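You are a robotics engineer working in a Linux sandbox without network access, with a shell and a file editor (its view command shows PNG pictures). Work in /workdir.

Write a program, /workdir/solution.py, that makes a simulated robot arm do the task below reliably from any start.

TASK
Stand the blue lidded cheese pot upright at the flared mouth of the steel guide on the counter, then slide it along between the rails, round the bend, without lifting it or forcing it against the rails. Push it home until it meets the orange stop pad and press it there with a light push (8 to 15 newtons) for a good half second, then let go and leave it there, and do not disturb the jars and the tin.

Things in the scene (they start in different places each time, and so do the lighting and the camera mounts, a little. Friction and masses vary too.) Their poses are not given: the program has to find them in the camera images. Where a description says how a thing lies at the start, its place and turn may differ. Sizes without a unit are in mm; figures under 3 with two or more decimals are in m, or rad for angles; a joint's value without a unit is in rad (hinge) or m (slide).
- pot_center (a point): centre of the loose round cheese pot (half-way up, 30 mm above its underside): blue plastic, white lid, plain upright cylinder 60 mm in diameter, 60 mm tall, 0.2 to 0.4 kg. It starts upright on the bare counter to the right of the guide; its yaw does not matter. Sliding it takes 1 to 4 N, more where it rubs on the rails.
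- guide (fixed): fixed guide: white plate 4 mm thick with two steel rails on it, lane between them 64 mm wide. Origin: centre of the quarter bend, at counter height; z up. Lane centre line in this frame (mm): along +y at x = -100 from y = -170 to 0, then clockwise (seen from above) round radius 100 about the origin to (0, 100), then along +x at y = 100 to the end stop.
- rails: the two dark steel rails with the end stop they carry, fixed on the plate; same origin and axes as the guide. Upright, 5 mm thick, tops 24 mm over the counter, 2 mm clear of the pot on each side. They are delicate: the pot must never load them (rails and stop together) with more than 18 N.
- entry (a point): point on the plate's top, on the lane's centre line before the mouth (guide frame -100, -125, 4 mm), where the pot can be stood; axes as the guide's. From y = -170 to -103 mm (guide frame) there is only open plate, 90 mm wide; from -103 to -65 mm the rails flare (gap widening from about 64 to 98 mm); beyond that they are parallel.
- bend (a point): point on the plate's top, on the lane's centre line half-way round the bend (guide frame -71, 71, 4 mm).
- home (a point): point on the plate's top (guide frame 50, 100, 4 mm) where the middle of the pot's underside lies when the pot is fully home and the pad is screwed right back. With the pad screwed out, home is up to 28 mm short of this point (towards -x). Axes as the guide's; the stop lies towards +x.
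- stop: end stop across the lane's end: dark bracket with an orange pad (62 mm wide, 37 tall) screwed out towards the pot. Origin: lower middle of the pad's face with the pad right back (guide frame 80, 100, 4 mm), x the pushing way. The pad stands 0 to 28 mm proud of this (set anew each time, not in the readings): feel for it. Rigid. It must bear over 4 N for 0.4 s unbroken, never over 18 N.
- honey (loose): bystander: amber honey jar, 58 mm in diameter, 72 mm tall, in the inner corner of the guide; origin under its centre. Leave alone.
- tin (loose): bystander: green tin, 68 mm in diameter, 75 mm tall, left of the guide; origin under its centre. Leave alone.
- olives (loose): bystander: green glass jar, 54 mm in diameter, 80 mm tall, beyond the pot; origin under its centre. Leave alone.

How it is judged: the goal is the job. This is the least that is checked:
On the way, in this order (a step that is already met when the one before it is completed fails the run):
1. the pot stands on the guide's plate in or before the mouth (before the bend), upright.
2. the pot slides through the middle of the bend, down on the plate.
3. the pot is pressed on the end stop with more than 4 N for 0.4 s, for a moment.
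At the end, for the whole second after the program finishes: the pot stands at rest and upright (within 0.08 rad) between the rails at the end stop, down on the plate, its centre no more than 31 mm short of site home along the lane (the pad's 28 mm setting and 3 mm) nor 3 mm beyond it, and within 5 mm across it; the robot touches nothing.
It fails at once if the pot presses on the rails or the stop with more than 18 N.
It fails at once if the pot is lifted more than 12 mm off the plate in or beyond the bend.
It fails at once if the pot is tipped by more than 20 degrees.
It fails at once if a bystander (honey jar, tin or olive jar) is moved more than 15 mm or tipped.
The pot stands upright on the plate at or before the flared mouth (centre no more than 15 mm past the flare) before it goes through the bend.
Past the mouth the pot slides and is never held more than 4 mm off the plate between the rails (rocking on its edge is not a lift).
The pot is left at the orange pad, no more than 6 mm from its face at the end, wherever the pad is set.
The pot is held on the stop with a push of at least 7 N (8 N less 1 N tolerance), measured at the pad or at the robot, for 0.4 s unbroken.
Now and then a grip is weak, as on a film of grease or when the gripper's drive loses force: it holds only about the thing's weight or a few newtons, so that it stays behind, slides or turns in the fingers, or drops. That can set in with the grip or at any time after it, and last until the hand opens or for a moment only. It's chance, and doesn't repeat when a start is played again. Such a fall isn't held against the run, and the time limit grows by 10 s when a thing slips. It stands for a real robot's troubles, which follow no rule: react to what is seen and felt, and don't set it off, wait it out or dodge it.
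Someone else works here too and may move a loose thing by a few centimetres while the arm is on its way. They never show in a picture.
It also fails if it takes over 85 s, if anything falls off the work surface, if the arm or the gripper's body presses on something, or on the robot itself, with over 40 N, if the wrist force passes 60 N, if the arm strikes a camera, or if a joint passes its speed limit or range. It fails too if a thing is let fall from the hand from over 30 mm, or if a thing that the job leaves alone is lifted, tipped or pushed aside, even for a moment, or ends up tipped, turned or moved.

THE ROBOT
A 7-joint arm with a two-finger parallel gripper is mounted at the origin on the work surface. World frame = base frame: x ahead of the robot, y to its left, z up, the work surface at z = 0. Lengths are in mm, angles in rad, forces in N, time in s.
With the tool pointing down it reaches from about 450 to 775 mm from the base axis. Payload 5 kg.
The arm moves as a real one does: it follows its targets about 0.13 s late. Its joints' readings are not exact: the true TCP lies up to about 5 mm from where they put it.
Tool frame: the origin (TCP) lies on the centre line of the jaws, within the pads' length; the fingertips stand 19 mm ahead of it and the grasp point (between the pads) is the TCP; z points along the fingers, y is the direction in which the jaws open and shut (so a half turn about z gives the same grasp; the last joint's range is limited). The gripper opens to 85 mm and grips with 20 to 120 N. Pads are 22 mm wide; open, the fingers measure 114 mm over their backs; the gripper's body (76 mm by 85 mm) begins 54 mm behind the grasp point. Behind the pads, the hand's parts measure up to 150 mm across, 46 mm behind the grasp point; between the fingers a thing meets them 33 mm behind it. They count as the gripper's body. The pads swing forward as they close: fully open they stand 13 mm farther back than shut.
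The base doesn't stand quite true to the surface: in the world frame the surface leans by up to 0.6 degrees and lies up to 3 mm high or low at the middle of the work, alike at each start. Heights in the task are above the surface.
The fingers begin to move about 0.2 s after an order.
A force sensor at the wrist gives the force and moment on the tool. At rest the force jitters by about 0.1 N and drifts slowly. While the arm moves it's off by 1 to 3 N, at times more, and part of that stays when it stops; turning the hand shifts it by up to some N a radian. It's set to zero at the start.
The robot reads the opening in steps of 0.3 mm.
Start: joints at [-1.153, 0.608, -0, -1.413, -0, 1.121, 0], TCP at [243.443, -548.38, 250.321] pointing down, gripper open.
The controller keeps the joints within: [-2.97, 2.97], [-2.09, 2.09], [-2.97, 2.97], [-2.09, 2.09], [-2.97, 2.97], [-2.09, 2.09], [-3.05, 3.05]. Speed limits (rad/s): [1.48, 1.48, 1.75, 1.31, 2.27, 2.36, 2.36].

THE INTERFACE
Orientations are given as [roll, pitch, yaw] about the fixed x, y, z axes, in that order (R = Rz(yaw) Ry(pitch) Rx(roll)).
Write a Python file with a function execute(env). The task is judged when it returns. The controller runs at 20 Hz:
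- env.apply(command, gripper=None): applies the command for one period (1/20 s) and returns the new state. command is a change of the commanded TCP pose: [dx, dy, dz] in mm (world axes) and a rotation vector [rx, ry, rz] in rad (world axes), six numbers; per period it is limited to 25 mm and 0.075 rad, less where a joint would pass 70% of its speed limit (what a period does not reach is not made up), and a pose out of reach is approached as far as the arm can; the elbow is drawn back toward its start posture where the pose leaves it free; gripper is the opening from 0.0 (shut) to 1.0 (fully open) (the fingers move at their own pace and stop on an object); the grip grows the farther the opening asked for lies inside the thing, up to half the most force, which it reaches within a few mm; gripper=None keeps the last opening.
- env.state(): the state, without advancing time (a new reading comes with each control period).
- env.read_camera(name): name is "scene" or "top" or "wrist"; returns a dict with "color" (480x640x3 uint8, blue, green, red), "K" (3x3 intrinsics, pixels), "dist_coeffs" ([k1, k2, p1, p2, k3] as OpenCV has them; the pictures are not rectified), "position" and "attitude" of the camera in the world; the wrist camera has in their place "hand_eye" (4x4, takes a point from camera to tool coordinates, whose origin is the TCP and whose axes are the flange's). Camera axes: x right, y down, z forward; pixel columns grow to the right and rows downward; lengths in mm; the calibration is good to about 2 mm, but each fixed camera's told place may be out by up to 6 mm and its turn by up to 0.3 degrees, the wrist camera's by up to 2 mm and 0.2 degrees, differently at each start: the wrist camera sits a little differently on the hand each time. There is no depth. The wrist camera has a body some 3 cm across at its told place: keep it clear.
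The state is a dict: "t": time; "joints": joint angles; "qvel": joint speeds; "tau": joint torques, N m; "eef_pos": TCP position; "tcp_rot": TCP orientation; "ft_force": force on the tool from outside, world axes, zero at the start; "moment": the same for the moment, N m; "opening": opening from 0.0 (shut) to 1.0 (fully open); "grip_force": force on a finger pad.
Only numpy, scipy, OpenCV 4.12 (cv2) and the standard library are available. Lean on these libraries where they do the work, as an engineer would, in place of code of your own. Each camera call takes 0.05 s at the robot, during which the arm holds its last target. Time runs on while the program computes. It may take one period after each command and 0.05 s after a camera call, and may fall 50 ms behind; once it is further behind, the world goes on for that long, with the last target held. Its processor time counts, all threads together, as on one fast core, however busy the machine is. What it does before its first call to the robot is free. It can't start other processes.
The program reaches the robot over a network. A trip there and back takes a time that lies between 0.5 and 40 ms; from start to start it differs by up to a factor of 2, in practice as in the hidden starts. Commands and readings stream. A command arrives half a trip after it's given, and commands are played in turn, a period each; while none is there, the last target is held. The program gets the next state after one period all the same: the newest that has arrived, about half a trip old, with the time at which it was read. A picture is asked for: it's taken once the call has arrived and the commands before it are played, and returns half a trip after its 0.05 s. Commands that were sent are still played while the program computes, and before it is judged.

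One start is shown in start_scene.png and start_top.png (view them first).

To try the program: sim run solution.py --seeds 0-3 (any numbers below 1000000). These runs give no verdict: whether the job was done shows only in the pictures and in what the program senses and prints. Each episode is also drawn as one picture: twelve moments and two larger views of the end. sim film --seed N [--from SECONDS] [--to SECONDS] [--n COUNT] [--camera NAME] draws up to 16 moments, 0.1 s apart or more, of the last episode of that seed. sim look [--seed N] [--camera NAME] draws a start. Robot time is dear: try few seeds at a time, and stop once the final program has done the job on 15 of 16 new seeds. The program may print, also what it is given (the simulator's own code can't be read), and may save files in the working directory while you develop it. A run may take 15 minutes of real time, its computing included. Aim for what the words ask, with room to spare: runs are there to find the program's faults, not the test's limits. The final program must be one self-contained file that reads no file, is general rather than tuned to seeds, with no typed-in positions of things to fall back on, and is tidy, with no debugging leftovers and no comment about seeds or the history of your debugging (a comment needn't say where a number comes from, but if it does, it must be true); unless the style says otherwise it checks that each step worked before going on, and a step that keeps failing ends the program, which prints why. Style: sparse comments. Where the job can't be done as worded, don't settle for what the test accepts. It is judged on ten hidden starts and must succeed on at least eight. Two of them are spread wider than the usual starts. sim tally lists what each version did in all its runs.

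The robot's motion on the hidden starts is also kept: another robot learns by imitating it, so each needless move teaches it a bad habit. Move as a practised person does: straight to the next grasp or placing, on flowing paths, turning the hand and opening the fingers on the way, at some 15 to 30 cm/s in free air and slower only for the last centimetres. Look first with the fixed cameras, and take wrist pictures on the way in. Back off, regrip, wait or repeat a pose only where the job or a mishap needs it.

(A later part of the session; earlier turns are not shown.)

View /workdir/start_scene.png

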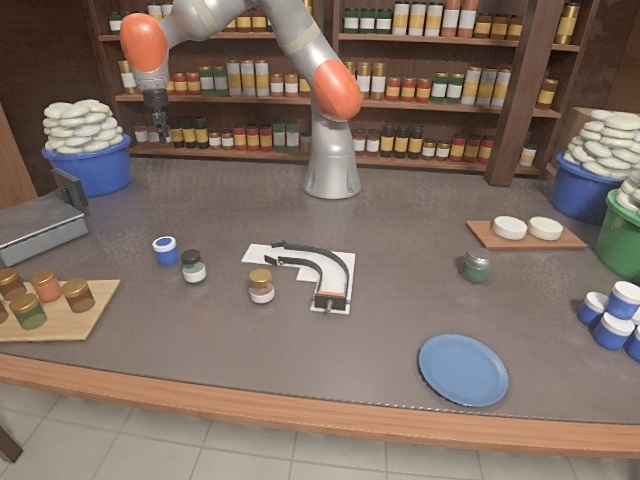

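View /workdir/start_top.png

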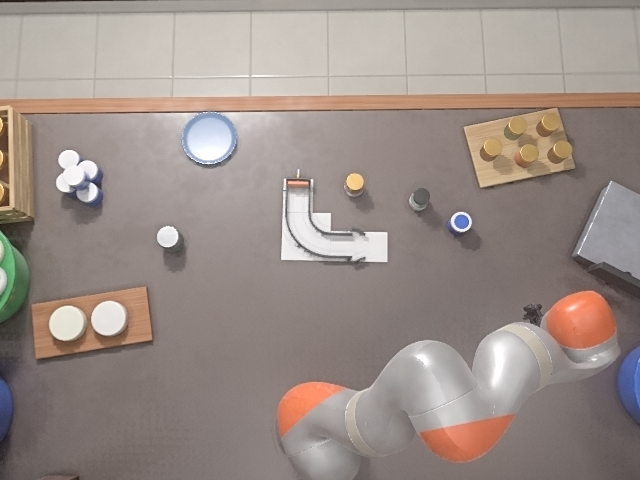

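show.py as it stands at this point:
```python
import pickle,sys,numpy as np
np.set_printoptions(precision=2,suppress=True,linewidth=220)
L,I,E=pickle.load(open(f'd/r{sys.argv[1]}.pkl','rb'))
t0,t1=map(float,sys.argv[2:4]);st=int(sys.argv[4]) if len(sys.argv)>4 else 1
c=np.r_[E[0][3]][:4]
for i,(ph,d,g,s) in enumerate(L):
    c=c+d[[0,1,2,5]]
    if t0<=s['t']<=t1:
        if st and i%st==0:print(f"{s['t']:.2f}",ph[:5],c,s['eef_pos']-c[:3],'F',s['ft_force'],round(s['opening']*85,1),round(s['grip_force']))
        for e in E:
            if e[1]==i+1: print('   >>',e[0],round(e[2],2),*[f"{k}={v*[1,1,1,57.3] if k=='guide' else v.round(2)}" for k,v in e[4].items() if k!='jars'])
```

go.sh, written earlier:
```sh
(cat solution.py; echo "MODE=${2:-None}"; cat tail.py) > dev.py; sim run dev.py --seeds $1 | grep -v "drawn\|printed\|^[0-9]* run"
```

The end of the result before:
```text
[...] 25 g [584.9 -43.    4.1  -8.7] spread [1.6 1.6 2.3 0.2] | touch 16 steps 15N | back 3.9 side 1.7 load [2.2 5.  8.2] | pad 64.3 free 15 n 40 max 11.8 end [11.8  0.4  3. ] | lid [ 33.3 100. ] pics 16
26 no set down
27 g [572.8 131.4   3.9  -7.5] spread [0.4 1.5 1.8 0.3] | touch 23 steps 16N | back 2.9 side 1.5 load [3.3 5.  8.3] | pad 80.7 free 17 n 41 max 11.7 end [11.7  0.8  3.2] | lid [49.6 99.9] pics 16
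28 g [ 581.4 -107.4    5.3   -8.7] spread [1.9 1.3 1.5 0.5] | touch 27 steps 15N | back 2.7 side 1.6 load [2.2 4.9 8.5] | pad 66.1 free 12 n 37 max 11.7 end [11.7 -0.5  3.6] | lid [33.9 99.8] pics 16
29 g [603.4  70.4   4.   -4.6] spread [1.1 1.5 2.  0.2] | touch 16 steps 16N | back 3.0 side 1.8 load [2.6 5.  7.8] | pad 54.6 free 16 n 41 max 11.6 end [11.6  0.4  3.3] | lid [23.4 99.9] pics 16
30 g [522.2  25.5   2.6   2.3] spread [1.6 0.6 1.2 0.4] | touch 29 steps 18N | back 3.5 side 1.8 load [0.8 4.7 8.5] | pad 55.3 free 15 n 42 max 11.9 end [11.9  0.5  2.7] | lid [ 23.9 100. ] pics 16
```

```bash
cd /workdir && cat solution.py
```

```bash
cd /workdir && cat tail.py go.sh show.py a13.py a5.py a9.py; python3 show.py 26 3 14 2 | head -150
```

```text
"""Stand the cheese pot at the guide's mouth, slide it round the bend and press it on the stop.

The fixed cameras give the layout. The wrist camera sees the held pot and the rails in one
picture, so the errors of the arm and of the camera mount drop out of their relative position.
Units: mm, rad, N, s.
"""
from collections import deque

import cv2
import numpy as np
from scipy.interpolate import CubicHermiteSpline, make_interp_spline
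from scipy.ndimage import gaussian_filter1d
from scipy.optimize import least_squares
from scipy.spatial import KDTree
from scipy.spatial.transform import Rotation

cv2.setNumThreads(1)

DT = 0.05
UP = np.array([0.0, 0.0, 1.0])

POT_RADIUS, FOOT_RADIUS = 30.0, 29.7
DISC_RADIUS, DISC_HEIGHT = 21.6, 61.0  # the blue disc on the lid
PLATE_TOP, RAIL_TOP, PAD_TOP = 4.0, 24.0, 41.0
PLATE = np.array([(-145, -171), (-55, -171), (-55, 0), (0, 0), (0, 55), (106, 55), (106, 145),
                  (-145, 145)], float)
BEND_RADIUS = 100.0
BEND_END = BEND_RADIUS * np.pi / 2
ENTRY = -127.0
PAD_RANGE = (52.0, 80.0)

SHOULDER_HEIGHT, UPPER_ARM, FOREARM, HAND_LENGTH = 360.0, 420.0, 400.0, 280.0
LEAST_REACH = 435.0  # shoulder to wrist; the elbow's limit lies at 411

# The part of the wrist picture that the closed fingers cover.
HAND_MASK = cv2.fillPoly(np.zeros((480, 640), np.uint8), [np.int32(
    [(25, 480), (85, 395), (125, 385), (185, 378), (215, 325), (242, 307), (520, 305), (565, 335),
     (640, 375), (640, 480)])], 1)

GRASP_DEPTH = 17.0  # TCP below the lid; the fingertips then pass over the rails
HOVER = 42.0  # TCP above the lid until the hand is centred
CARRY_LIFT = 38.0  # a dropped pot falls clear of the fingers and is not dragged into the plate
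OPEN, LOOSE, NEAR, SHUT = 1.0, 0.9, 0.76, 0.6
HELD = (0.64, 0.76)  # openings read with the pot between the pads
FREE_SPEED, SLIDE_SPEED = 270.0, 70.0
PUSH, PUSH_BAND, PUSH_TIME = 12.5, (10.5, 14.5), 0.75
ATTEMPTS = 5


class Failure(Exception):
    """A step cannot be completed."""


class Slip(Exception):
    """The pot no longer sits firmly in the fingers."""


# ---------------------------------------------------------------- geometry

def turn(yaw):
    return cv2.Rodrigues(yaw * UP)[0]


def hand_axes(pose):
    """Tool axes of a pose (x, y, z, yaw, tilt): pointing down, then tilted about the jaws' axis."""
    return Rotation.from_euler("xyz", (np.pi, pose[4], pose[3])).as_matrix()


def wrist_reach(points, yaws, tilts):
    """Distance from the arm's shoulder to its wrist."""
    outward, tilts = lift(np.stack([np.cos(yaws), np.sin(yaws)], -1)), np.asarray(tilts)[..., None]
    up_the_hand = outward * np.sin(tilts) + UP * np.cos(tilts)
    return np.linalg.norm(points + HAND_LENGTH * up_the_hand - SHOULDER_HEIGHT * UP, axis=-1)


def lift(xy, z=0.0):
    xy = np.asarray(xy, float)
    return np.concatenate([xy, np.zeros(xy.shape[:-1] + (1,)) + np.asarray(z)[..., None]], -1)


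def ease(u):
    u = np.clip(u, 0, 1)
    return u * u * (3 - 2 * u)


def lane(s):
    """Centre, tangent and left normal in the guide frame, s mm past the start of the bend."""
    s = np.asarray(s, float)
    a = np.clip(s, 0, BEND_END) / BEND_RADIUS
    tangent = lift(np.stack([np.sin(a), np.cos(a)], -1))
    left = lift(np.stack([-np.cos(a), np.sin(a)], -1))
    return BEND_RADIUS * left + tangent * (s - BEND_RADIUS * a)[..., None], tangent, left


class Guide:
    """The guide's pose (x, y, z, yaw) in the world."""

    def __init__(self, pose):
        self.pose = np.array(pose, float)
        self.origin, self.yaw, self.axes = self.pose[:3], self.pose[3], turn(self.pose[3])

    def world(self, local):
        return local @ self.axes.T + self.origin

    def local(self, world):
        return (world - self.origin) @ self.axes

    def centre(self, s):
        return self.world(lane(s)[0] + PLATE_TOP * UP)

    def station(self, point):
        """Lane coordinate of a world point, and its distance to the left of the centre line."""
        x, y, _ = local = self.local(point)
        s = y if y < 0 else BEND_END + x if x > 0 else BEND_RADIUS * np.arctan2(y, -x)
        centre, _, left = lane(s)
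        return s, (local - centre) @ left


# ---------------------------------------------------------------- vision

def brightness(bgr):
    grey = bgr.mean(-1)
    return grey / np.percentile(grey, 90)


def blueness(bgr):
    return (bgr[..., 0] - bgr[..., 2]) / (bgr[..., 0] + bgr[..., 2] + 20)


def warmth(bgr):
    return -blueness(bgr)


def greenness(bgr):
    """How much greener than the counter, for colours that are not much lighter than it."""
    tint = np.log((bgr[..., 1] + 10) / (np.maximum(bgr[..., 0], bgr[..., 2]) + 10))
    return np.maximum(tint - np.median(tint), 0) * (bgr[..., 2] < 1.15 * np.median(bgr[..., 2]))


class View:
    """A picture with its camera's pose in the world."""

    def __init__(self, shot, position, axes):
        self.image, self.K, self.dist = shot["color"], shot["K"], shot["dist_coeffs"]
        self.position, self.axes = np.asarray(position, float), axes
        self.covered = np.zeros(self.image.shape[:2], np.uint8)

    def cover_hand(self, lid):
        """Mask the fingers and the pot between them."""
        angles = np.arange(0, 2 * np.pi, 0.2)
        rim = lid + (POT_RADIUS + 2.5) * lift(np.stack([np.cos(angles), np.sin(angles)], -1))
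        hull = cv2.convexHull(np.int32(self.project(np.vstack([rim, rim - DISC_HEIGHT * UP]))))
        self.covered = cv2.fillConvexPoly(HAND_MASK.copy(), hull, 1)

    def project(self, points):
        # cv2.projectPoints is too slow for whole pictures and folds back outside the field of view.
        q = (points - self.position) @ self.axes
        x, y = q[..., 0] / q[..., 2], q[..., 1] / q[..., 2]
        k1, k2, p1, p2, k3 = self.dist
        r2 = np.minimum(x * x + y * y, 1.5)
        gain = 1 + r2 * (k1 + r2 * (k2 + r2 * k3))
        u = x * gain + 2 * p1 * x * y + p2 * (r2 + 2 * x * x)
        v = y * gain + 2 * p2 * x * y + p1 * (r2 + 2 * y * y)
        return np.stack([u * self.K[0, 0] + self.K[0, 2], v * self.K[1, 1] + self.K[1, 2]], -1)

    def colours(self, points):
        pixels = self.project(points).astype(np.float32)
        return cv2.remap(self.image, pixels, None, cv2.INTER_LINEAR,
                         borderMode=cv2.BORDER_REPLICATE).astype(np.float32)

    def sees(self, points):
        pixels = self.project(points)
        seen = ((pixels > 5) & (pixels < np.array(self.image.shape[1::-1]) - 6)).all(-1)
        columns, rows = pixels[seen].astype(int).T
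        seen[seen] = self.covered[rows, columns] == 0
        return seen

    def plan(self, centre, half, z, step):
        """The picture redrawn on a level plane: grid points and their colours."""
        x, y = (c + np.arange(-h, h + step / 2, step) for c, h in zip(centre[:2], half))
        grid = lift(np.stack(np.meshgrid(x, y), -1), z)
        return grid, self.colours(grid)

    def at_height(self, points, z):
        """Slide points along their lines of sight to height z."""
        rays = points - self.position
        return self.position + rays * ((z - self.position[2]) / rays[:, 2])[:, None]

    def edges(self, points, normals, channel, reach, contrast):
        """Near each point, where the channel falls most steeply along the normal; and which hold."""
        pixel = np.linalg.norm(points.mean(0) - self.position) / self.K[0, 0]
        t = np.arange(-reach - 4 * pixel, reach + 4 * pixel, pixel / 2)
        profile = channel(self.colours(points[:, None] + t[:, None] * normals[:, None]))
        fall = -gaussian_filter1d(profile, 1.5, order=1)
        rows, best = np.arange(len(fall)), fall[:, 7:-7].argmax(1) + 7
        a, b, c = (fall[rows, best + k] for k in (-1, 0, 1))
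        shift = t[best] + pixel / 4 * np.clip((c - a) / np.maximum(2 * b - a - c, 1e-6), -1, 1)
        drop = profile[rows, best - 6] - profile[rows, best + 6]
        return points + shift[:, None] * normals, (drop > contrast) & (b >= a) & (b >= c)


def ring_mean(values, step, inner, outer):
    n = int(outer / step) + 1
    radius = step * np.hypot(*np.mgrid[-n:n + 1, -n:n + 1])
    kernel = ((radius >= inner) & (radius < outer)).astype(np.float32)
    return cv2.filter2D(values, -1, kernel / kernel.sum())


def peak(grid, score):
    row, column = np.unravel_index(score.argmax(), score.shape)
    return grid[row, column], score[row, column]


def find_guide(view):
    """The guide in a fixed camera's picture: a template search, then a fit to its edges."""
    step, size = 5.0, 440
    grid, colours = view.plan((580, 50), (380, 480), 2 * PLATE_TOP, step)
    drawing = np.zeros((size, size), np.float32)
    cv2.fillPoly(drawing, [np.int32(PLATE + size / 2)], 1.0)
    cv2.fillPoly(drawing, [np.int32(rail + size / 2) for rail in RAIL_SHAPES], -0.4)
    n = int(size / step)
    drawing = cv2.resize(drawing, (n, n), interpolation=cv2.INTER_AREA)
    white, middle, matches = colours.min(-1), (n - 1) / 2, []
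    for degrees in range(-48, 49, 4):
        template = cv2.warpAffine(drawing, cv2.getRotationMatrix2D((middle, middle), -degrees, 1), (n, n))
        corner, score = peak(grid, cv2.matchTemplate(white, template, cv2.TM_CCOEFF_NORMED))
        matches.append((score, *(corner[:2] + middle * step), 0.0, np.radians(degrees)))
    score, *pose = max(matches)
    return fit_guide(view, Guide(pose), (8, 5, 4), (20, 20, 0.01, 0.1)) if score > 0.5 else None


def rail_shapes():
    """The two rails and their flares as polygons, clockwise."""
    centre, _, left = lane(np.concatenate([[-65], np.linspace(0, BEND_END, 11), [BEND_END + 90]]))
    rails = [np.vstack([centre + a * left, (centre + b * left)[::-1]])[:, :2]
             for a, b in ((37, 32), (-32, -37))]
    flare = np.array([(-68, -103), (-51, -65), (-46.4, -67), (-63.4, -105)])
    return [*rails, flare, flare[::-1] * (-1, 1) - (2 * BEND_RADIUS, 0)]


def outline(polygons):
    """Points along the polygons' sides, and the normals to their right."""
    points, normals = [], []
    for polygon in polygons:
        for a, b in zip(polygon, np.roll(polygon, -1, 0)):
            length = np.linalg.norm(b - a)
            along = (b - a) / length
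            for t in np.arange(2, length - 1, 3):
                points.append(a + t * along)
                normals.append((along[1], -along[0]))
    return lift(points), lift(normals)


RAIL_SHAPES = rail_shapes()
RAIL_EDGES, PLATE_EDGES = outline(RAIL_SHAPES), outline([PLATE])
RAILS = KDTree(RAIL_EDGES[0][:, :2])


def guide_edges(view, guide):
    """The guide's outline as this view shows it, in the guide frame, with normals from light to dark."""
    eye = guide.local(view.position)
    rails, into_rails = RAIL_EDGES
    face_seen = ((rails - eye) * into_rails).sum(1) > 0
    rails = lift(rails[:, :2], np.where(face_seen, PLATE_TOP, RAIL_TOP))
    plate, off_plate = PLATE_EDGES[0] + PLATE_TOP * UP, PLATE_EDGES[1]
    sight = plate + np.array([0.3, 0.65, 1])[:, None, None] * (RAIL_TOP - PLATE_TOP) / eye[2] * (eye - plate)
    clear = (RAILS.query(sight[..., :2], distance_upper_bound=4)[0] > 3).all(0)
    points, normals = np.vstack([rails, plate[clear]]), np.vstack([into_rails, off_plate[clear]])
    seen = view.sees(guide.world(points))
    return points[seen], normals[seen]


def shift_guide(view, guide):
    """Coarse search for the level shift that lays a drawing of the guide on a wrist picture."""
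    step, half, reach = 1.5, 126, 24
    eye = guide.local(view.position)
    middle = eye[:2] - (55, 15)
    steps = np.arange(-half, half, step)
    grid = guide.world(lift(np.stack(np.meshgrid(steps, steps), -1) + middle, PLATE_TOP))
    grey, seen = view.colours(grid).mean(-1), view.sees(grid)

    def pixels(xy):
        return np.int32(np.rint((xy - middle + half + reach) / step))

    drawing = np.full((int(2 * (half + reach) / step),) * 2, 0.5, np.float32)
    cv2.fillPoly(drawing, [pixels(PLATE)], 1.0)
    for z in np.linspace(PLATE_TOP, RAIL_TOP, 5):
        scale = (eye[2] - PLATE_TOP) / (eye[2] - z)
        cv2.fillPoly(drawing, [pixels(eye[:2] + scale * (rail - eye[:2])) for rail in RAIL_SHAPES], 0.3)
    score = cv2.matchTemplate(drawing, grey, cv2.TM_CCOEFF_NORMED, mask=seen.astype(np.float32))
    _, best, _, corner = cv2.minMaxLoc(np.nan_to_num(score, posinf=0))
    shift = lift(reach - step * np.array(corner))
    return Guide([*guide.world(shift), guide.yaw]) if best > 0.6 else None


def fit_guide(view, guide, reaches, spread, firmness=0):
    """Fit the guide's outline to the picture; None if it does not fit.

    spread is how far the pose given may be out, and firmness the number of edge points that must
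    pin the result in its weakest direction.
    """
    start = guide.pose
    noise = 0.7 * np.linalg.norm(view.position - guide.centre(0)) / view.K[0, 0]
    for reach in reaches:
        points, normals = guide_edges(view, guide)
        if len(points) < 25:
            return None
        found, good = view.edges(guide.world(points), normals @ guide.axes.T, brightness, reach, 0.2)
        found, points, normals = found[good], points[good], normals[good]
        if len(points) < 25:
            return None

        def misfit(pose):
            seen = Guide(pose).local(view.at_height(found, points[:, 2] + pose[2]))
            # The prior is spread over many small residuals so that the robust loss cannot discard it.
            prior = np.tile((pose - start) / spread / 10, 100)
            return np.append(((seen - points) * normals).sum(1) / noise, prior)

        fit = least_squares(misfit, guide.pose, loss="cauchy", x_scale=(1, 1, 1, 0.01), ftol=1e-2)
        guide = Guide(fit.x)
    agreeing = normals[np.abs(fit.fun[:len(points)]) < 2, :2]
    if len(agreeing) < max(25, 0.55 * len(points)) or np.linalg.eigvalsh(agreeing.T @ agreeing)[0] < firmness:
        return None
    return guide


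def find_lid(view, centre, half, z, glare=False):
    """The middle of the pot's lid: a blue disc, darker than its white ring unless in glare."""
    step = 2.5
    grid, colours = view.plan(centre, half, z, step)
    blue, white = blueness(colours), np.log(colours.min(-1) + 20)
    disc = ring_mean(blue, step, 0, 19) + 0.05 * glare - 2 * ring_mean(np.maximum(blue, 0), step, 24, 30)
    rim = ring_mean(white, step, 23, 29) - ring_mean(white, step, 0, 19)
    point, score = peak(grid, np.maximum(disc, 0) * np.maximum(rim + 0.4 * glare, 0))
    return point if score > (0.004 if glare else 0.02) else None


def fit_circle(view, centre, radius, angles, reaches, height_spread, contrast):
    """Fit a level circle to the outline of something blue; None if too little of it shows."""
    normals = lift(np.stack([np.cos(angles), np.sin(angles)], -1))
    height = centre[2]
    for reach in reaches:
        points = centre + radius * normals
        found, good = view.edges(points, normals, blueness, reach, contrast)
        found = found[good & view.sees(points)]
        if len(found) < 0.45 * len(angles):
            return None
< truncated lines 348-671 >
...self.arm.state
        if state["opening"] < self.grip_opening - 0.025 or state["grip_force"] < 15:
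            raise Slip("the fingers have lost their hold")

    # ------------------------------------------------------------ taking the pot

    def grasp_pose(self):
        if self.placed:
            # Close on the lane's centre line, so that the jaws cannot force the pot on a rail.
            spot, (yaw, tilt) = self.guide.centre(self.guide.station(self.lid)[0]), self.arm.target[3:]
        else:
            spot, yaw = self.lid, grasp_yaw(self.lid, self.guide, self.jars)
            tilt = grasp_tilt(self.lid, yaw, self.guide)
        xy = (spot + turn(yaw)[:, 1] * self.jaw_centre)[:2]
        return np.array([*xy, self.lid[2] - GRASP_DEPTH, yaw, tilt])

    def approach(self):
        """Sweep in over the pot, steering by wrist pictures, and come down round it."""
        arm = self.arm

        def sweep(duration):
            goal = self.grasp_pose()
            poses = arm.curve(goal, duration)
            hover = goal[2] + GRASP_DEPTH + HOVER
            sinking = -np.clip((arm.target[2] - hover) / duration, 0, 100)
            poses[:, 2] = CubicHermiteSpline([0, 1], [arm.target[2], hover], duration * np.array(
                [arm.velocity[2], sinking]))(np.linspace(0, 1, len(poses) + 1)[1:])
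            return poses

        def time_left():
            return arm.time_to(self.grasp_pose() + [0, 0, GRASP_DEPTH + HOVER, 0, 0])

        poses, late = sweep(time_left()), 11
        if len(poses) > late:
            for pose in poses[:-late]:
                arm.step(pose, OPEN)
            before, view = self.lid, arm.wrist_view()[0]
            lid = fit_lid(view, before, 60)
            if lid is not None:  # at this speed blur spoils the depth, so only the bearing is used
                self.lid = view.at_height(lid[None], before[2])[0]
            poses = sweep(late * DT + np.linalg.norm(self.lid - before) / 150)
        for _ in range(4):
            for pose in poses:
                arm.step(pose, OPEN)
            if not self.look_for_pot(60):
                lid = self.search(arm.fixed_view(name) for name in ("scene", "top"))
                if lid is None:
                    raise Failure("the pot is not to be seen upright")
                self.lid = lid
            else:
                miss = self.grasp_pose() - arm.target
                if np.linalg.norm(miss[:2]) < 7 and abs(miss[3]) < 0.2:
                    poses = arm.curve(self.grasp_pose(), 0.7)
                    for i, pose in enumerate(poses):
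                        arm.step(pose, NEAR if i >= len(poses) - 4 else OPEN)
                    return
            poses = sweep(time_left())
        raise Failure("the hand cannot be centred over the pot")

    def grip(self):
        arm = self.arm
        # The pads swing down as they close: a slow last part keeps them from ramming the pot down.
        closing = iter(np.arange(NEAR, SHUT, -0.02))
        self.empty = arm.force()
        arm.step(gripper=next(closing))
        if not self.placed:
            scene = arm.fixed_view("scene")
            self.jars = [track_jar(self.scene, scene, jar) for jar in self.first_jars]
            arm.step(gripper=next(closing))
        self.look_for_pot(15)
        if not self.placed and np.linalg.norm(arm.target[:3] - arm.position) > 1:
            arm.target[:3] = arm.position  # a joint's speed limit has cut some command short
        arm.step(lift(arm.target[:2], self.lid[2] - GRASP_DEPTH), next(closing))
        if not self.placed:
            if not self.guide_seen:
                self.level_guide(self.lid[2] - DISC_HEIGHT)
            self.route = carry_path(arm.target, self.guide, self.jars)
        for _ in range(14):
            if arm.state["grip_force"] < 0.5:
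                self.empty = arm.force(2)
            arm.step(gripper=next(closing, SHUT))
            if arm.state["grip_force"] > 30:
                break
        arm.step(gripper=SHUT)
        self.grip_opening = arm.state["opening"]
        if not HELD[0] < self.grip_opening < HELD[1]:
            raise Slip("the fingers did not close on the pot")
        self.check_fingers()
        self.seat = (self.lid - arm.position) @ hand_axes(arm.target)
        self.seat[1] = self.jaw_centre
        self.first_seat, self.seat_seen = self.seat, False
        if self.placed:
            for _ in range(15):
                load = (arm.force() - self.hanging)[2]
                if load < 8:
                    break
                arm.step(arm.target[:3] + 0.005 * load * UP)
            self.inspect()

    def let_go(self):
        """Stop, lower a pot that still hangs, and open the fingers."""
        arm = self.arm
        if self.placed:
            arm.halt()
        else:
            stop = lift(arm.target[:2], max(arm.target[2], arm.position[2] + 1))
            for _ in range(4):
                arm.step(stop)
            over_plate = cv2.pointPolygonTest(
                PLATE.astype(np.float32), tuple(self.guide.local(arm.position)[:2]), True) > -POT_RADIUS
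            for _ in range(2):
                if arm.state["opening"] < HELD[0]:
                    break
                self.lid = arm.position + 2 * UP
                if not self.look_for_pot(25) and (self.empty - arm.force(2))[2] < 1.2:
                    break
                gap = self.lid[2] - DISC_HEIGHT - self.guide.origin[2] - PLATE_TOP * over_plate
                if gap < 8:
                    break
                arm.move(arm.target[:3] - UP * (0.8 * gap - 2))
                arm.step()
        self.open_fingers(LOOSE if self.placed else OPEN)

    def open_fingers(self, opening):
        for _ in range(30):
            self.arm.step(gripper=opening)
            if self.arm.state["opening"] > opening - 0.06:
                return
        raise Failure("the fingers do not open")

    def reseat(self):
        """Bring the open hand round the pot again: directly if it is between the fingers."""
        arm = self.arm
        self.lid = lift(arm.position[:2], self.guide.origin[2] + DISC_HEIGHT + PLATE_TOP * self.placed)
        if self.look_for_pot(50):
            goal = self.grasp_pose()
            along, across, _ = (goal - arm.target)[:3] @ turn(arm.target[3])
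            if abs(along) < 30 and abs(across) < 7 and abs(goal[3] - arm.target[3]) < 0.5:
                arm.move(goal[:3])
                return
        if arm.target[2] < self.lid[2] + 18:
            arm.move(lift(arm.target[:2], self.lid[2] + HOVER))
        self.approach()

    # ------------------------------------------------------------ to the mouth

    def entry_pose(self, clearance):
        """The hand's pose with the pot over the mouth; short of it until the wrist camera has seen it."""
        pose, s = self.route[-1], ENTRY if self.guide_seen else ENTRY - 22
        clearance += POT_RADIUS * self.lean()
        return np.append(self.guide.centre(s) + clearance * UP - self.foot_offset(pose), pose[3:])

    def convey(self, poses):
        """Follow poses with the pot aloft, and look at it whenever its weight seems to be gone."""
        arm, quiet = self.arm, 1
        for pose in poses:
            arm.step(pose)
            self.check_fingers()
            weight = (self.empty - arm.force(2))[2]
            self.weights.append(weight)
            quiet += 1
            if quiet > 2 and weight < 0.45 * max(np.median(self.weights), 2):
                self.inspect(with_guide=False)
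                quiet = 0

    def carry(self):
        """Take the pot in a low arc to just above the plate at the mouth."""
        arm, self.weights = self.arm, []
        distance = np.append(0, np.cumsum(np.linalg.norm(np.diff(self.route[:, :2], axis=0), axis=1) + 1e-6))
        route = make_interp_spline(distance / distance[-1], self.route)
        duration = max(travel_time(route(np.linspace(0, 1, 40))), 0.6)
        times = np.arange(DT, duration + 0.2, DT)
        poses = route(ease((times - 0.15) / duration))
        poses[:, 2] += CARRY_LIFT * ease(times / 0.5)
        aloft, risen = 5, 10
        final = max(np.argmax(np.linalg.norm((poses - poses[-1])[:, :2], axis=1) < 70) + 1, risen)

        for pose in poses[:aloft]:
            arm.step(pose)
        self.convey(poses[aloft:risen])
        if final > risen + 4:
            self.inspect(with_guide=False)
        self.convey(poses[risen:final])
        self.inspect()
        rest = np.vstack([poses[final:]] + [poses[-1]] * (final + 12 - len(poses)))
        blend = ease(np.arange(1, len(rest) + 1) / len(rest))[:, None]
        self.convey(rest + blend * (self.entry_pose(7) - poses[-1]))
        for _ in range(3):
            self.inspect()
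            if self.guide_seen:
                return
        raise Failure("the wrist camera does not find the guide's mouth")

    def set_down(self):
        """Lower the pot, the last millimetres at a creep, until the plate takes its weight."""
        arm = self.arm
        goal = self.entry_pose(1.4)
        creep = goal - np.outer(np.arange(1, 50), (0, 0, 0.14, 0, 0))
        self.hanging = self.empty - np.median(self.weights) * UP
        for count, pose in enumerate([*arm.curve(goal, max(0.35, arm.time_to(goal))), *creep]):
            arm.step(pose)
            self.check_fingers()
            if count > 3 and (arm.force() - self.hanging)[2] > 2:
                break
            self.hanging = 0.6 * self.hanging + 0.4 * np.array(arm.states[-3]["ft_force"])
        else:
            raise Slip("the plate was not felt under the pot")
        arm.halt()
        gap = arm.position + self.foot_offset(arm.target) - self.guide.centre(ENTRY)
        if abs(gap[2] - POT_RADIUS * self.lean()) > 4:
            raise Slip("the pot does not stand on the plate")
        self.placed = True
        if self.lean() > 0.035:
            self.stem = -DISC_HEIGHT * UP
            raise Slip("the pot stands askew in the fingers")
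        self.inspect()

    # ------------------------------------------------------------ along the lane

    def lane_state(self):
        """The commanded pot's station and sideways offset, and the force on it (back, left, up)."""
        arm = self.arm
        s, offset = self.guide.station(arm.target[:3] + self.foot_offset(arm.target))
        _, tangent, left = lane(s)
        force = (arm.force() - self.hanging) @ self.guide.axes
        return s, offset, np.array([-force @ tangent, force @ left, force[2]])

    def advance(self, distance, height=None):
        """One period along the lane, keeping the pot on the plate and giving way to a rail."""
        arm = self.arm
        s, offset, (_, sideways, load) = self.lane_state()
        give = np.clip(0.03 * (sideways - np.clip(sideways, -3, 3)), -0.3, 0.3)
        self.aside = np.clip(self.aside + give, -3, 3)
        limit = 0.01 + 0.12 * abs(distance)
        offset += give if give else np.clip(0.3 * (self.aside - offset), -limit, limit)
        centre, _, left = lane(s + distance)
        target = self.guide.world(centre + offset * left) - self.foot_offset(arm.target)
        self.floor.add(arm.position, load)
        target[2] = self.floor.height(target) if height is None else height
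        arm.step(target)
        self.check_fingers()

    def contact_station(self):
        return BEND_END + (PAD_RANGE[0] if self.pad is None else self.pad) - POT_RADIUS

    def slide(self):
        """Slide the pot to just short of the pad."""
        arm, self.floor, self.aside = self.arm, Floor(), 0.0
        speed, blocks, checked_height = 0.0, 0, arm.position[2]
        quiet, seen_at = 0, self.lane_state()[0]
        while True:
            s, _, (back, sideways, load) = self.lane_state()
            quiet += 1
            odd = abs(arm.position[2] - checked_height) > 1.2
            blocked = quiet > 1 and (abs(sideways) > 4.5 or back > 7 + 0.3 * np.clip(load, 0, 10))
            if blocked:
                blocks += 1
                if blocks > 8:
                    raise Failure("the pot keeps jamming in the lane")
                push = lift((arm.force() - self.hanging)[:2])
                arm.step(arm.position + 0.8 * push / np.linalg.norm(push))
                if s > BEND_END + PAD_RANGE[0] - POT_RADIUS and back > 2 * abs(sideways):
                    return
                self.aside += 0.05 * sideways
                speed = 0.0
            looks = (-35, 40, 100, BEND_END - 3, self.contact_station() - 18)
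            due = any(seen_at < look <= s for look in looks) and (s > seen_at + 10 or self.pad is None)
            if blocked or due or odd and quiet > 5:
                self.inspect()
                quiet, seen_at, checked_height = 0, s, arm.position[2]
            remaining = self.contact_station() - 2.0 - self.lane_state()[0]
            if remaining < 0.1:
                return
            speed = min(speed + 200 * DT, SLIDE_SPEED / (1 + max(abs(sideways) - 3, 0)),
                        np.sqrt(2 * 120 * remaining), 6 * remaining + 2)
            self.advance(speed * DT)

    def press(self):
        """Feel for the pad, and hold the push on it."""
        arm, since = self.arm, None
        checked = start = self.lane_state()[0]
        level = arm.target[2]
        for _ in range(int(30 / DT)):
            s, _, (back, _, load) = self.lane_state()
            if PUSH_BAND[0] < back < PUSH_BAND[1]:
                since = arm.state["t"] if since is None else since
                if arm.state["t"] - since >= PUSH_TIME:
                    return
            else:
                since = None
            if s > checked + 3.5 and since is None:
                self.inspect(with_guide=False)
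                checked = s - 2.5
            if s > min(BEND_END + PAD_RANGE[1] - POT_RADIUS + 4, start + 32):
                break
            # Keep the load on the plate small, so that its friction takes none of the push.
            height = np.clip(arm.target[2] + 0.005 * (load - 1.5), level - 0.5, level + 1.0)
            self.advance(np.clip(0.014 * (PUSH - back), -0.2, 0.13), height)
        raise Failure("no steady push on the pad was felt")

    def leave(self):
        """Ease the push, let go, rise clear and check that the pot stands at the pad."""
        arm = self.arm
        pad = self.guide.local(arm.position + self.foot_offset(arm.target))[0] + POT_RADIUS
        arm.step(arm.target[:3] - 0.3 * self.guide.axes[:, 0], LOOSE)
        self.open_fingers(LOOSE)
        arm.move(arm.target[:3] + UP * (GRASP_DEPTH + HOVER))
        if not self.look_for_pot(25):
            raise Failure("the pot is not seen at the pad after letting go")
        x, y, _ = self.guide.local(self.lid)
        return abs(pad - POT_RADIUS - x) < 4 and abs(y - BEND_RADIUS) < 4


def execute(env):
    job = Job(env)
    try:
        job.run()
        print("The pot is home.")
    except Failure as failure:
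        job.arm.halt()
        print(f"Stopped: {failure}.")
```

```text

import pickle,os,time
_execute=execute
def execute(env):
    L=[];I=[];E=[];ph=['']
    class W:
        g=1.;weak=done=False;n=0;gf=0
        def state(s):
            r=env.state();return dict(r,grip_force=65.) if s.weak and r['opening']>.65 else r
        def apply(s,c,g=None):
            if g is not None: s.g=g
            if MODE and not s.done and not s.weak and J and ph[0]==MODE[0] and sum(l[0]==MODE[0] for l in L)>=MODE[1]:
                s.weak=True;s.o=0.705;print('weak at',L[-1][3]['t'])
            if s.weak and s.g>0.8: s.weak=False;s.done=True
            if s.weak and s.g<0.71:
                s.o+=np.clip(0.0003*(s.gf-MODE[2]),-0.001,0.0005) if s.n>5 else 0;s.n+=1;g=s.o
            r=env.apply(c,g);s.gf=r['grip_force']
            if s.weak and s.n>2: r=dict(r,true_gf=s.gf,grip_force=65. if r['opening']>.65 else 0.)
            L.append((ph[0],np.array(c),g,r));return r
        def read_camera(s,n):
            r=env.read_camera(n);I.append((n,len(L),r));return r
    J=[]
    def wrap(n):
        f=getattr(Job,n)
        def g(self,*a,**k):
            J[:]=[self];old=ph[0]
            if n not in('inspect','look_for_pot'):ph[0]=n
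            try: return f(self,*a,**k)
            finally:
                ph[0]=old;E.append((n,len(L),self.arm.state['t'],self.arm.target.copy(),{k:(v.pose if k=='guide' else np.copy(v)) for k,v in vars(self).items() if k in('guide','lid','stem','seat','pad','hanging','aside','jars') and v is not None}))
        setattr(Job,n,g)
    for n in 'survey approach grip carry set_down slide press leave let_go reseat inspect look_for_pot'.split(): wrap(n)
    for k in range(4,999):
        try: open(f'/workdir/d/r{k}.pkl','x').close();break
        except FileExistsError: pass
    print('log',k)
    try: _execute(W())
    finally: pickle.dump((L,I,E),open(f'/workdir/d/r{k}.pkl','wb'))
(cat solution.py; echo "MODE=${2:-None}"; cat tail.py) > dev.py; sim run dev.py --seeds $1 | grep -v "drawn\|printed\|^[0-9]* run"
import pickle,sys,numpy as np
np.set_printoptions(precision=2,suppress=True,linewidth=220)
L,I,E=pickle.load(open(f'd/r{sys.argv[1]}.pkl','rb'))
t0,t1=map(float,sys.argv[2:4]);st=int(sys.argv[4]) if len(sys.argv)>4 else 1
c=np.r_[E[0][3]][:4]
for i,(ph,d,g,s) in enumerate(L):
    c=c+d[[0,1,2,5]]
    if t0<=s['t']<=t1:
        if st and i%st==0:print(f"{s['t']:.2f}",ph[:5],c,s['eef_pos']-c[:3],'F',s['ft_force'],round(s['opening']*85,1),round(s['grip_force']))
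        for e in E:
            if e[1]==i+1: print('   >>',e[0],round(e[2],2),*[f"{k}={v*[1,1,1,57.3] if k=='guide' else v.round(2)}" for k,v in e[4].items() if k!='jars'])
import pickle,sys,subprocess
for k in sys.argv[1:]:
    L,I,E=pickle.load(open(f'd/r{k}.pkl','rb'))
    for e in E:
        if e[0]=='let_go':
            t=[l[3]['t'] for l in L[:e[1]] if l[0]!='let_go'][-1];print('=====',k)
            print(subprocess.run(f'python3 show.py {k} {t-1.0} {t+1.2} | cut -c1-180',shell=True,capture_output=True,text=True).stdout)
import pickle,sys
from solution import *
import solution as S
np.set_printoptions(precision=2,suppress=True,linewidth=220)
def views(k):
    L,I,E=pickle.load(open(f'd/r{k}.pkl','rb'))
    W=[i for i in I if i[0]=="wrist" and any(e[1]==i[1] and e[0] in("inspect","look_for_pot") for e in pickle.load(open(f"d/r{k}.pkl","rb"))[2])];Ev=[e for e in E if e[0] in('inspect','look_for_pot')]
    for (n,i,im),e in zip(W,Ev):
        if e[0]!='inspect':continue
        s=L[i-1][3];R=Rotation.from_euler('xyz',s['tcp_rot']).as_matrix();p=e[4]['lid']-R@e[4]['seat']
        yield View(im,p+R@im['hand_eye'][:3,3],R@im['hand_eye'][:3,:3]),e
def overlay(v,G):
    pts,n=guide_edges(v,G);f,good=v.edges(G.world(pts),n@G.axes.T,brightness,2.5,.2)
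    r=((G.local(f)-pts)*n).sum(1)
    im=cv2.resize(v.image,None,fx=1.5,fy=1.5)
    for p,q,g,x in zip(v.project(G.world(pts))*1.5,v.project(f)*1.5,good,r):
        cv2.circle(im,tuple(p.astype(int)),1,(0,255,0) if g else (0,0,255),-1)
        if g:cv2.line(im,tuple(p.astype(int)),tuple((p+(q-p)*8).astype(int)),(0,255,255))
    return im[:720]
if __name__=='__main__':
    V=list(views(0));G=Guide([606.1,63.2,3.8,np.radians(2.75)])
    cv2.imwrite('a.png',np.vstack([np.hstack([overlay(V[k][0],G) for k in r]) for r in((1,2),(3,3))])[:1440])
from a5 import *
from a3 import wv,fixed
import time
rng=np.random.default_rng(0)
def test(v,lid,G0):
    v.cover_hand(lid);o=[];t=time.time()
    for k in range(6):
        G=Guide(G0.pose+rng.uniform(-1,1,4)*[14,14,2,.007]);r=shift_guide(v,G);g=r and fit_guide(v,r,(3,1.5),(2,2,1,.004),4)
        o.append(('R' if not r else 'F%s'%(r.pose-G0.pose)[:2].round()) if not g else (g.pose-G0.pose)[:3].round(1))
    print(G0.local(lid)[:2].round(),*o,round((time.time()-t)/6,3))
if __name__=='__main__':
    L,I,g,pot=pickle.load(open('d/e1.pkl','rb'))
    G0=Guide([606.1,63.2,3.8,np.radians(2.75)])
    for i in I[15:26]:
        v,p=wv(*i[:3],.05);test(v,p+[3,0,19.5],G0)
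    for v,e in list(views(2))[1:6]: test(v,e[4]['lid'],Guide([593.8,-7.5,2,np.radians(-11.45)]))
    for v,e in list(views(3)): print(fit_lid(v,e[4]['lid']+[3,2,2],15))
    for k in range(12):
        d=pickle.load(open(f'd/p{k}.pkl','rb'));T,Sc=fixed(d['top']),fixed(d['scene']);g=find_guide(T);g2=find_guide(Sc)
        print(g.pose,g2 and g2.pose,[find_lid(v,(560,-200),(280,460),61,.08) for v in(T,Sc)])
3.06 appro [ 527.66 -281.56   69.42    0.05] [ 0.11  0.4  14.86] F [-0.2  -0.01  0.27] 85.1 0
3.16 appro [ 527.47 -281.99   59.88    0.05] [ 0.27  0.56 14.15] F [0.01 0.42 0.45] 85.1 0
3.26 appro [ 527.26 -282.38   52.41    0.05] [ 0.3   0.58 11.79] F [-0.12  0.47  0.1 ] 85.1 0
3.36 appro [ 527.11 -282.62   48.14    0.05] [0.21 0.45 7.83] F [ 0.48  0.5  -0.11] 85.1 0
   >> approach 3.41 stem=[ -0.  -0. -61.] guide=[495.43 -20.47  -0.     2.58] lid=[ 527.09 -282.66   64.55]
3.46 grip [ 527.09 -282.66   47.55    0.04] [0.02 0.21 2.88] F [-0.52 -0.   -0.36] 82.8 0
   >> look_for_pot 3.67 stem=[ -0.  -0. -61.] guide=[495.43 -20.47  -0.     2.58] lid=[ 526.81 -282.57   64.54]
3.73 grip [ 527.09 -282.66   47.54    0.04] [0.   0.01 0.06] F [-0.28  0.22  0.27] 64.7 0
3.83 grip [ 527.09 -282.66   47.54    0.04] [-0.   -0.    0.02] F [-0.3   0.05  0.14] 63.0 0
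3.92 grip [ 527.09 -282.66   47.54    0.04] [-0.  0.  0.] F [-0.36  0.17  0.15] 61.5 0
4.03 grip [ 527.09 -282.66   47.54    0.04] [ 0.05 -0.03  0.2 ] F [-2.19  1.62 14.73] 58.8 45
   >> grip 4.08 seat=[ -2.69   0.   -16.45] stem=[ -0.  -0. -61.] guide=[495.43 -20.47   3.54   2.58] lid=[ 526.81 -282.57   64.54]
4.12 carry [ 527.09 -282.66   48.6     0.04] [ 0.09 -0.05 -0.73] F [-1.83  1.7  11.43] 58.5 62
4.22 carry [ 527.09 -282.66   55.75    0.04] [-0.04  0.02 -7.31] F [-0.32  0.77 -2.99] 58.5 65
4.33 carry [ 524.64 -280.29   66.54    0.04] [  2.22  -2.22 -13.38] F [-0.27  0.32 -1.87] 59.4 10
   >> carry 4.38 seat=[ -2.69   0.   -16.45] stem=[ -0.  -0. -61.] guide=[495.43 -20.47   3.54   2.58] lid=[ 526.81 -282.57   64.54]
4.42 let_g [ 521.65 -277.57   72.16    0.04] [ 3.68 -3.48 -9.97] F [-0.04 -0.61 -0.03] 59.4 5
4.53 let_g [ 521.65 -277.57   72.16    0.04] [ 1.2  -1.04 -2.46] F [-0.33  0.43  0.91] 59.4 4
   >> look_for_pot 4.66 seat=[ -2.69   0.   -16.45] stem=[ -0.  -0. -61.] guide=[495.43 -20.47   3.54   2.58] lid=[ 522.34 -278.14   73.11]
4.71 let_g [ 521.65 -277.57   72.16    0.04] [ 0.11 -0.09 -0.12] F [-0.43  0.06  0.05] 59.1 6
4.81 let_g [ 521.65 -277.57   72.16    0.04] [ 0.04 -0.04 -0.03] F [-0.36  0.07 -0.24] 59.1 6
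4.91 let_g [ 521.65 -277.57   72.16    0.04] [ 0.02 -0.02 -0.01] F [-0.41  0.38  0.46] 61.8 0
5.01 let_g [ 521.65 -277.57   72.16    0.04] [ 0. -0. -0.] F [-0.63  0.53  0.31] 75.4 0
   >> let_go 5.06 seat=[ -2.69   0.   -16.45] stem=[ -0.  -0. -61.] guide=[495.43 -20.47   3.54   2.58] lid=[ 522.34 -278.14   73.11]
   >> look_for_pot 5.14 seat=[ -2.69   0.   -16.45] stem=[ -0.  -0. -61.] guide=[495.43 -20.47   3.54   2.58] lid=[ 525.91 -276.99   64.74]
5.19 resea [ 521.77 -277.55   71.48    0.04] [-0.11 -0.01  0.69] F [-0.57  0.55  0.38] 85.1 0
5.29 resea [ 522.57 -277.44   66.89    0.04] [-0.79 -0.13  4.74] F [-0.9   0.48  0.91] 85.1 0
5.39 resea [ 523.78 -277.28   59.95    0.04] [-1.4  -0.26  8.58] F [-0.44  0.17  0.93] 85.1 0
5.49 resea [ 524.99 -277.11   53.01    0.04] [-1.63 -0.27  9.74] F [-0.57  0.8   0.53] 85.1 0
5.59 resea [ 525.79 -277.     48.42    0.04] [-1.32 -0.18  7.65] F [-0.56  0.01  0.06] 85.1 0
   >> reseat 5.64 seat=[ -2.69   0.   -16.45] stem=[ -0.  -0. -61.] guide=[495.43 -20.47   3.54   2.58] lid=[ 525.91 -276.99   64.74]
5.69 grip [ 525.91 -276.99   47.74    0.04] [-0.57 -0.03  3.01] F [ 0.47  0.47 -0.55] 85.1 0
   >> look_for_pot 5.91 seat=[ -2.69   0.   -16.45] stem=[ -0.  -0. -61.] guide=[495.43 -20.47   3.54   2.58] lid=[ 525.92 -276.87   64.46]
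5.96 grip [ 525.91 -276.99   47.46    0.04] [-0.02  0.    0.32] F [-0.33  0.03  0.05] 73.9 0
6.06 grip [ 525.91 -276.99   47.46    0.04] [0.01 0.   0.16] F [-0.38 -0.07  0.08] 63.0 0
6.16 grip [ 525.91 -276.99   47.46    0.04] [-0.01  0.01  0.04] F [-0.35 -0.12  0.39] 61.5 0
6.26 grip [ 525.91 -276.99   47.46    0.04] [ 0.05 -0.03  0.2 ] F [-2.47  1.8  15.43] 58.8 45
   >> grip 6.31 seat=[ -2.39   0.   -16.48] stem=[ -0.  -0. -61.] guide=[495.43 -20.47   3.46   2.58] lid=[ 525.92 -276.87   64.46]
6.36 carry [ 525.91 -276.99   48.53    0.04] [ 0.1  -0.03 -0.71] F [-2.19  1.49 12.18] 58.5 62
6.46 carry [ 525.91 -276.99   55.67    0.04] [-0.03  0.02 -7.3 ] F [-0.18  0.46 -2.97] 58.5 64
6.56 carry [ 523.46 -274.63   66.46    0.04] [  2.22  -2.21 -13.39] F [ 0.1  -0.1  -2.42] 59.1 19
   >> carry 6.61 seat=[ -2.39   0.   -16.48] stem=[ -0.  -0. -61.] guide=[495.43 -20.47   3.46   2.58] lid=[ 525.92 -276.87   64.46]
6.66 let_g [ 520.46 -271.93   72.09    0.04] [  3.68  -3.43 -10.  ] F [ 1.54 -0.73 -1.43] 59.1 12
6.76 let_g [ 520.46 -271.93   72.09    0.04] [ 1.18 -1.02 -2.49] F [-0.46  0.51  0.28] 59.1 11
   >> look_for_pot 6.89 seat=[ -2.39   0.   -16.48] stem=[ -0.  -0. -61.] guide=[495.43 -20.47   3.46   2.58] lid=[ 521.15 -272.46   73.01]
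6.94 let_g [ 520.46 -271.93   71.58    0.04] [ 0.08 -0.05  0.34] F [-0.1  -0.28 -1.22] 58.8 17
7.04 let_g [ 520.46 -271.93   68.95    0.04] [ 0.09 -0.04  2.77] F [-0.14 -0.2   2.13] 58.8 17
7.14 let_g [ 520.46 -271.93   67.25    0.04] [ 0.09 -0.03  2.75] F [0.18 0.07 2.01] 58.8 20
   >> look_for_pot 7.28 seat=[ -2.39   0.   -16.48] stem=[ -0.  -0. -61.] guide=[495.43 -20.47   3.46   2.58] lid=[ 520.52 -271.98   70.93]
7.33 let_g [ 520.46 -271.93   67.25    0.04] [ 0.03 -0.04  0.29] F [ 0.15 -0.27  2.09] 58.8 22
7.42 let_g [ 520.46 -271.93   67.25    0.04] [ 0.03 -0.05  0.11] F [ 0.03 -0.56  1.72] 58.8 17
7.53 let_g [ 520.46 -271.93   67.25    0.04] [ 0.02 -0.03  0.05] F [-0.17 -0.15  0.49] 61.2 0
7.62 let_g [ 520.46 -271.93   67.25    0.04] [-0.   -0.    0.01] F [-0.04 -0.05  0.53] 75.1 0
   >> let_go 7.67 seat=[ -2.39   0.   -16.48] stem=[ -0.  -0. -61.] guide=[495.43 -20.47   3.46   2.58] lid=[ 520.52 -271.98   70.93]
   >> look_for_pot 7.76 seat=[ -2.39   0.   -16.48] stem=[ -0.  -0. -61.] guide=[495.43 -20.47   3.46   2.58] lid=[ 523.91 -271.35   64.61]
7.81 resea [ 520.57 -271.91   66.57    0.04] [-0.13 -0.01  0.67] F [ 0.07 -0.11  0.38] 85.1 0
7.91 resea [ 521.35 -271.78   62.15    0.04] [-0.76 -0.16  4.58] F [-0.46 -0.03  1.39] 85.1 0
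8.01 resea [ 522.47 -271.59   55.8     0.04] [-1.32 -0.28  7.94] F [-0.43 -0.22  0.53] 85.1 0
8.11 resea [ 523.48 -271.42   50.08    0.04] [-1.4  -0.28  8.31] F [0.01 0.14 0.39] 85.1 0
8.21 resea [ 523.91 -271.35   47.61    0.04] [-0.89 -0.15  5.09] F [ 0.06 -0.39  0.86] 85.1 0
   >> reseat 8.21 seat=[ -2.39   0.   -16.48] stem=[ -0.  -0. -61.] guide=[495.43 -20.47   3.46   2.58] lid=[ 523.91 -271.35   64.61]
8.39 grip [ 523.91 -271.35   47.61    0.04] [-0.12  0.03  0.37] F [0.06 0.01 0.45] 85.1 0
   >> look_for_pot 8.47 seat=[ -2.39   0.   -16.48] stem=[ -0.  -0. -61.] guide=[495.43 -20.47   3.46   2.58] lid=[ 523.9  -271.29   64.33]
8.57 grip [ 523.91 -271.35   47.33    0.04] [-0.   -0.    0.27] F [-0.09  0.06  0.53] 67.1 0
8.68 grip [ 523.91 -271.35   47.33    0.04] [-0.01  0.    0.07] F [-0.21  0.25  0.45] 63.0 0
8.78 grip [ 523.91 -271.35   47.33    0.04] [ 0.01 -0.03  0.03] F [0.09 0.01 1.01] 60.0 0
8.88 grip [ 523.91 -271.35   47.33    0.04] [ 0.09 -0.04  0.35] F [-2.3   1.67 13.58] 58.5 62
   >> grip 8.88 seat=[ -2.41   0.   -16.48] stem=[ -0.  -0. -61.] guide=[495.43 -20.47   3.33   2.58] lid=[ 523.9  -271.29   64.33]
8.97 carry [ 523.91 -271.35   51.29    0.04] [ 0.07 -0.03 -3.52] F [-1.03  0.53  4.21] 58.5 63
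9.07 carry [ 523.29 -270.73   60.71    0.04] [  0.48  -0.53 -10.79] F [-0.4   0.3  -3.17] 58.5 65
9.18 carry [ 518.44 -266.32   71.96    0.04] [  4.75  -4.45 -14.93] F [-0.22 -0.44 -2.66] 58.5 65
9.28 carry [ 509.06 -258.89   81.38    0.04] [ 10.97  -8.94 -14.21] F [ 0.89  0.08 -1.87] 58.5 65
9.38 carry [ 495.84 -249.53   85.33    0.04] [ 16.85 -12.27  -8.35] F [ 1.08 -0.49 -0.51] 58.5 65
   >> inspect 9.46 seat=[ -2.49  -0.52 -16.38] stem=[ -0.65  -0.21 -61.  ] guide=[495.43 -20.47   3.33   2.58] lid=[ 509.2  -258.78   96.05]
9.56 carry [ 479.87 -238.79   85.33    0.04] [ 16.96 -11.42  -0.62] F [ 1.86 -0.75 -0.64] 58.5 65
9.66 carry [ 462.44 -226.92   85.33    0.04] [ 23.19 -15.7   -0.21] F [ 0.56 -0.49 -2.07] 58.5 65
9.76 carry [ 444.92 -214.04   85.33    0.04] [ 24.9  -17.8   -0.12] F [-1.32 -0.59 -1.09] 58.5 65
   >> inspect 9.89 seat=[ -2.5   -0.52 -16.37] stem=[ -0.74  -0.09 -61.  ] guide=[495.43 -20.47   3.33   2.58] lid=[ 455.47 -221.23  101.81]
9.94 carry [ 428.82 -200.72   84.82    0.04] [ 13.01 -10.47   0.46] F [-2.12  1.56 -1.17] 58.5 65
10.04 carry [ 415.86 -189.46   81.24    0.04] [ 17.45 -14.88   3.66] F [ 2.1  -1.08 -1.31] 58.5 65
10.14 carry [ 407.38 -180.41   75.48    0.04] [ 14.12 -13.74   6.9 ] F [ 1.02  0.31 -1.55] 58.5 65
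10.24 carry [ 403.62 -174.22   68.99    0.04] [  8.06 -10.34   8.65] F [-1.21  0.77 -1.33] 58.5 65
10.34 carry [ 402.96 -172.01   63.23    0.04] [ 2.96 -5.27  8.44] F [-1.21 -0.   -1.87] 58.5 65
10.44 carry [ 403.15 -173.77   59.65    0.04] [0.53 0.31 6.17] F [-0.83  0.69 -2.07] 58.5 65
   >> inspect 10.57 seat=[ -2.52  -0.5  -16.34] stem=[ -0.66  -0.28 -61.  ] guide=[495.43 -20.47   3.33   2.58] lid=[ 402.99 -172.6    78.63]
   >> inspect 10.65 seat=[ -2.51  -0.51 -16.35] stem=[ -0.66  -0.32 -61.  ] guide=[495.43 -20.47   3.33   2.58] lid=[ 402.87 -173.26   76.66]
   >> inspect 10.72 seat=[ -2.51  -0.5  -16.35] stem=[ -0.66  -0.44 -61.  ] guide=[495.43 -20.47   3.33   2.58] lid=[ 402.89 -173.58   75.94]
   >> carry 10.72 seat=[ -2.51  -0.5  -16.35] stem=[ -0.66  -0.44 -61.  ] guide=[495.43 -20.47   3.33   2.58] lid=[ 402.89 -173.58   75.94]
10.78  [ 403.13 -174.13   59.25    0.04] [ 0.   -0.03 -0.08] F [ 0.19  0.26 -1.62] 58.5 65
```

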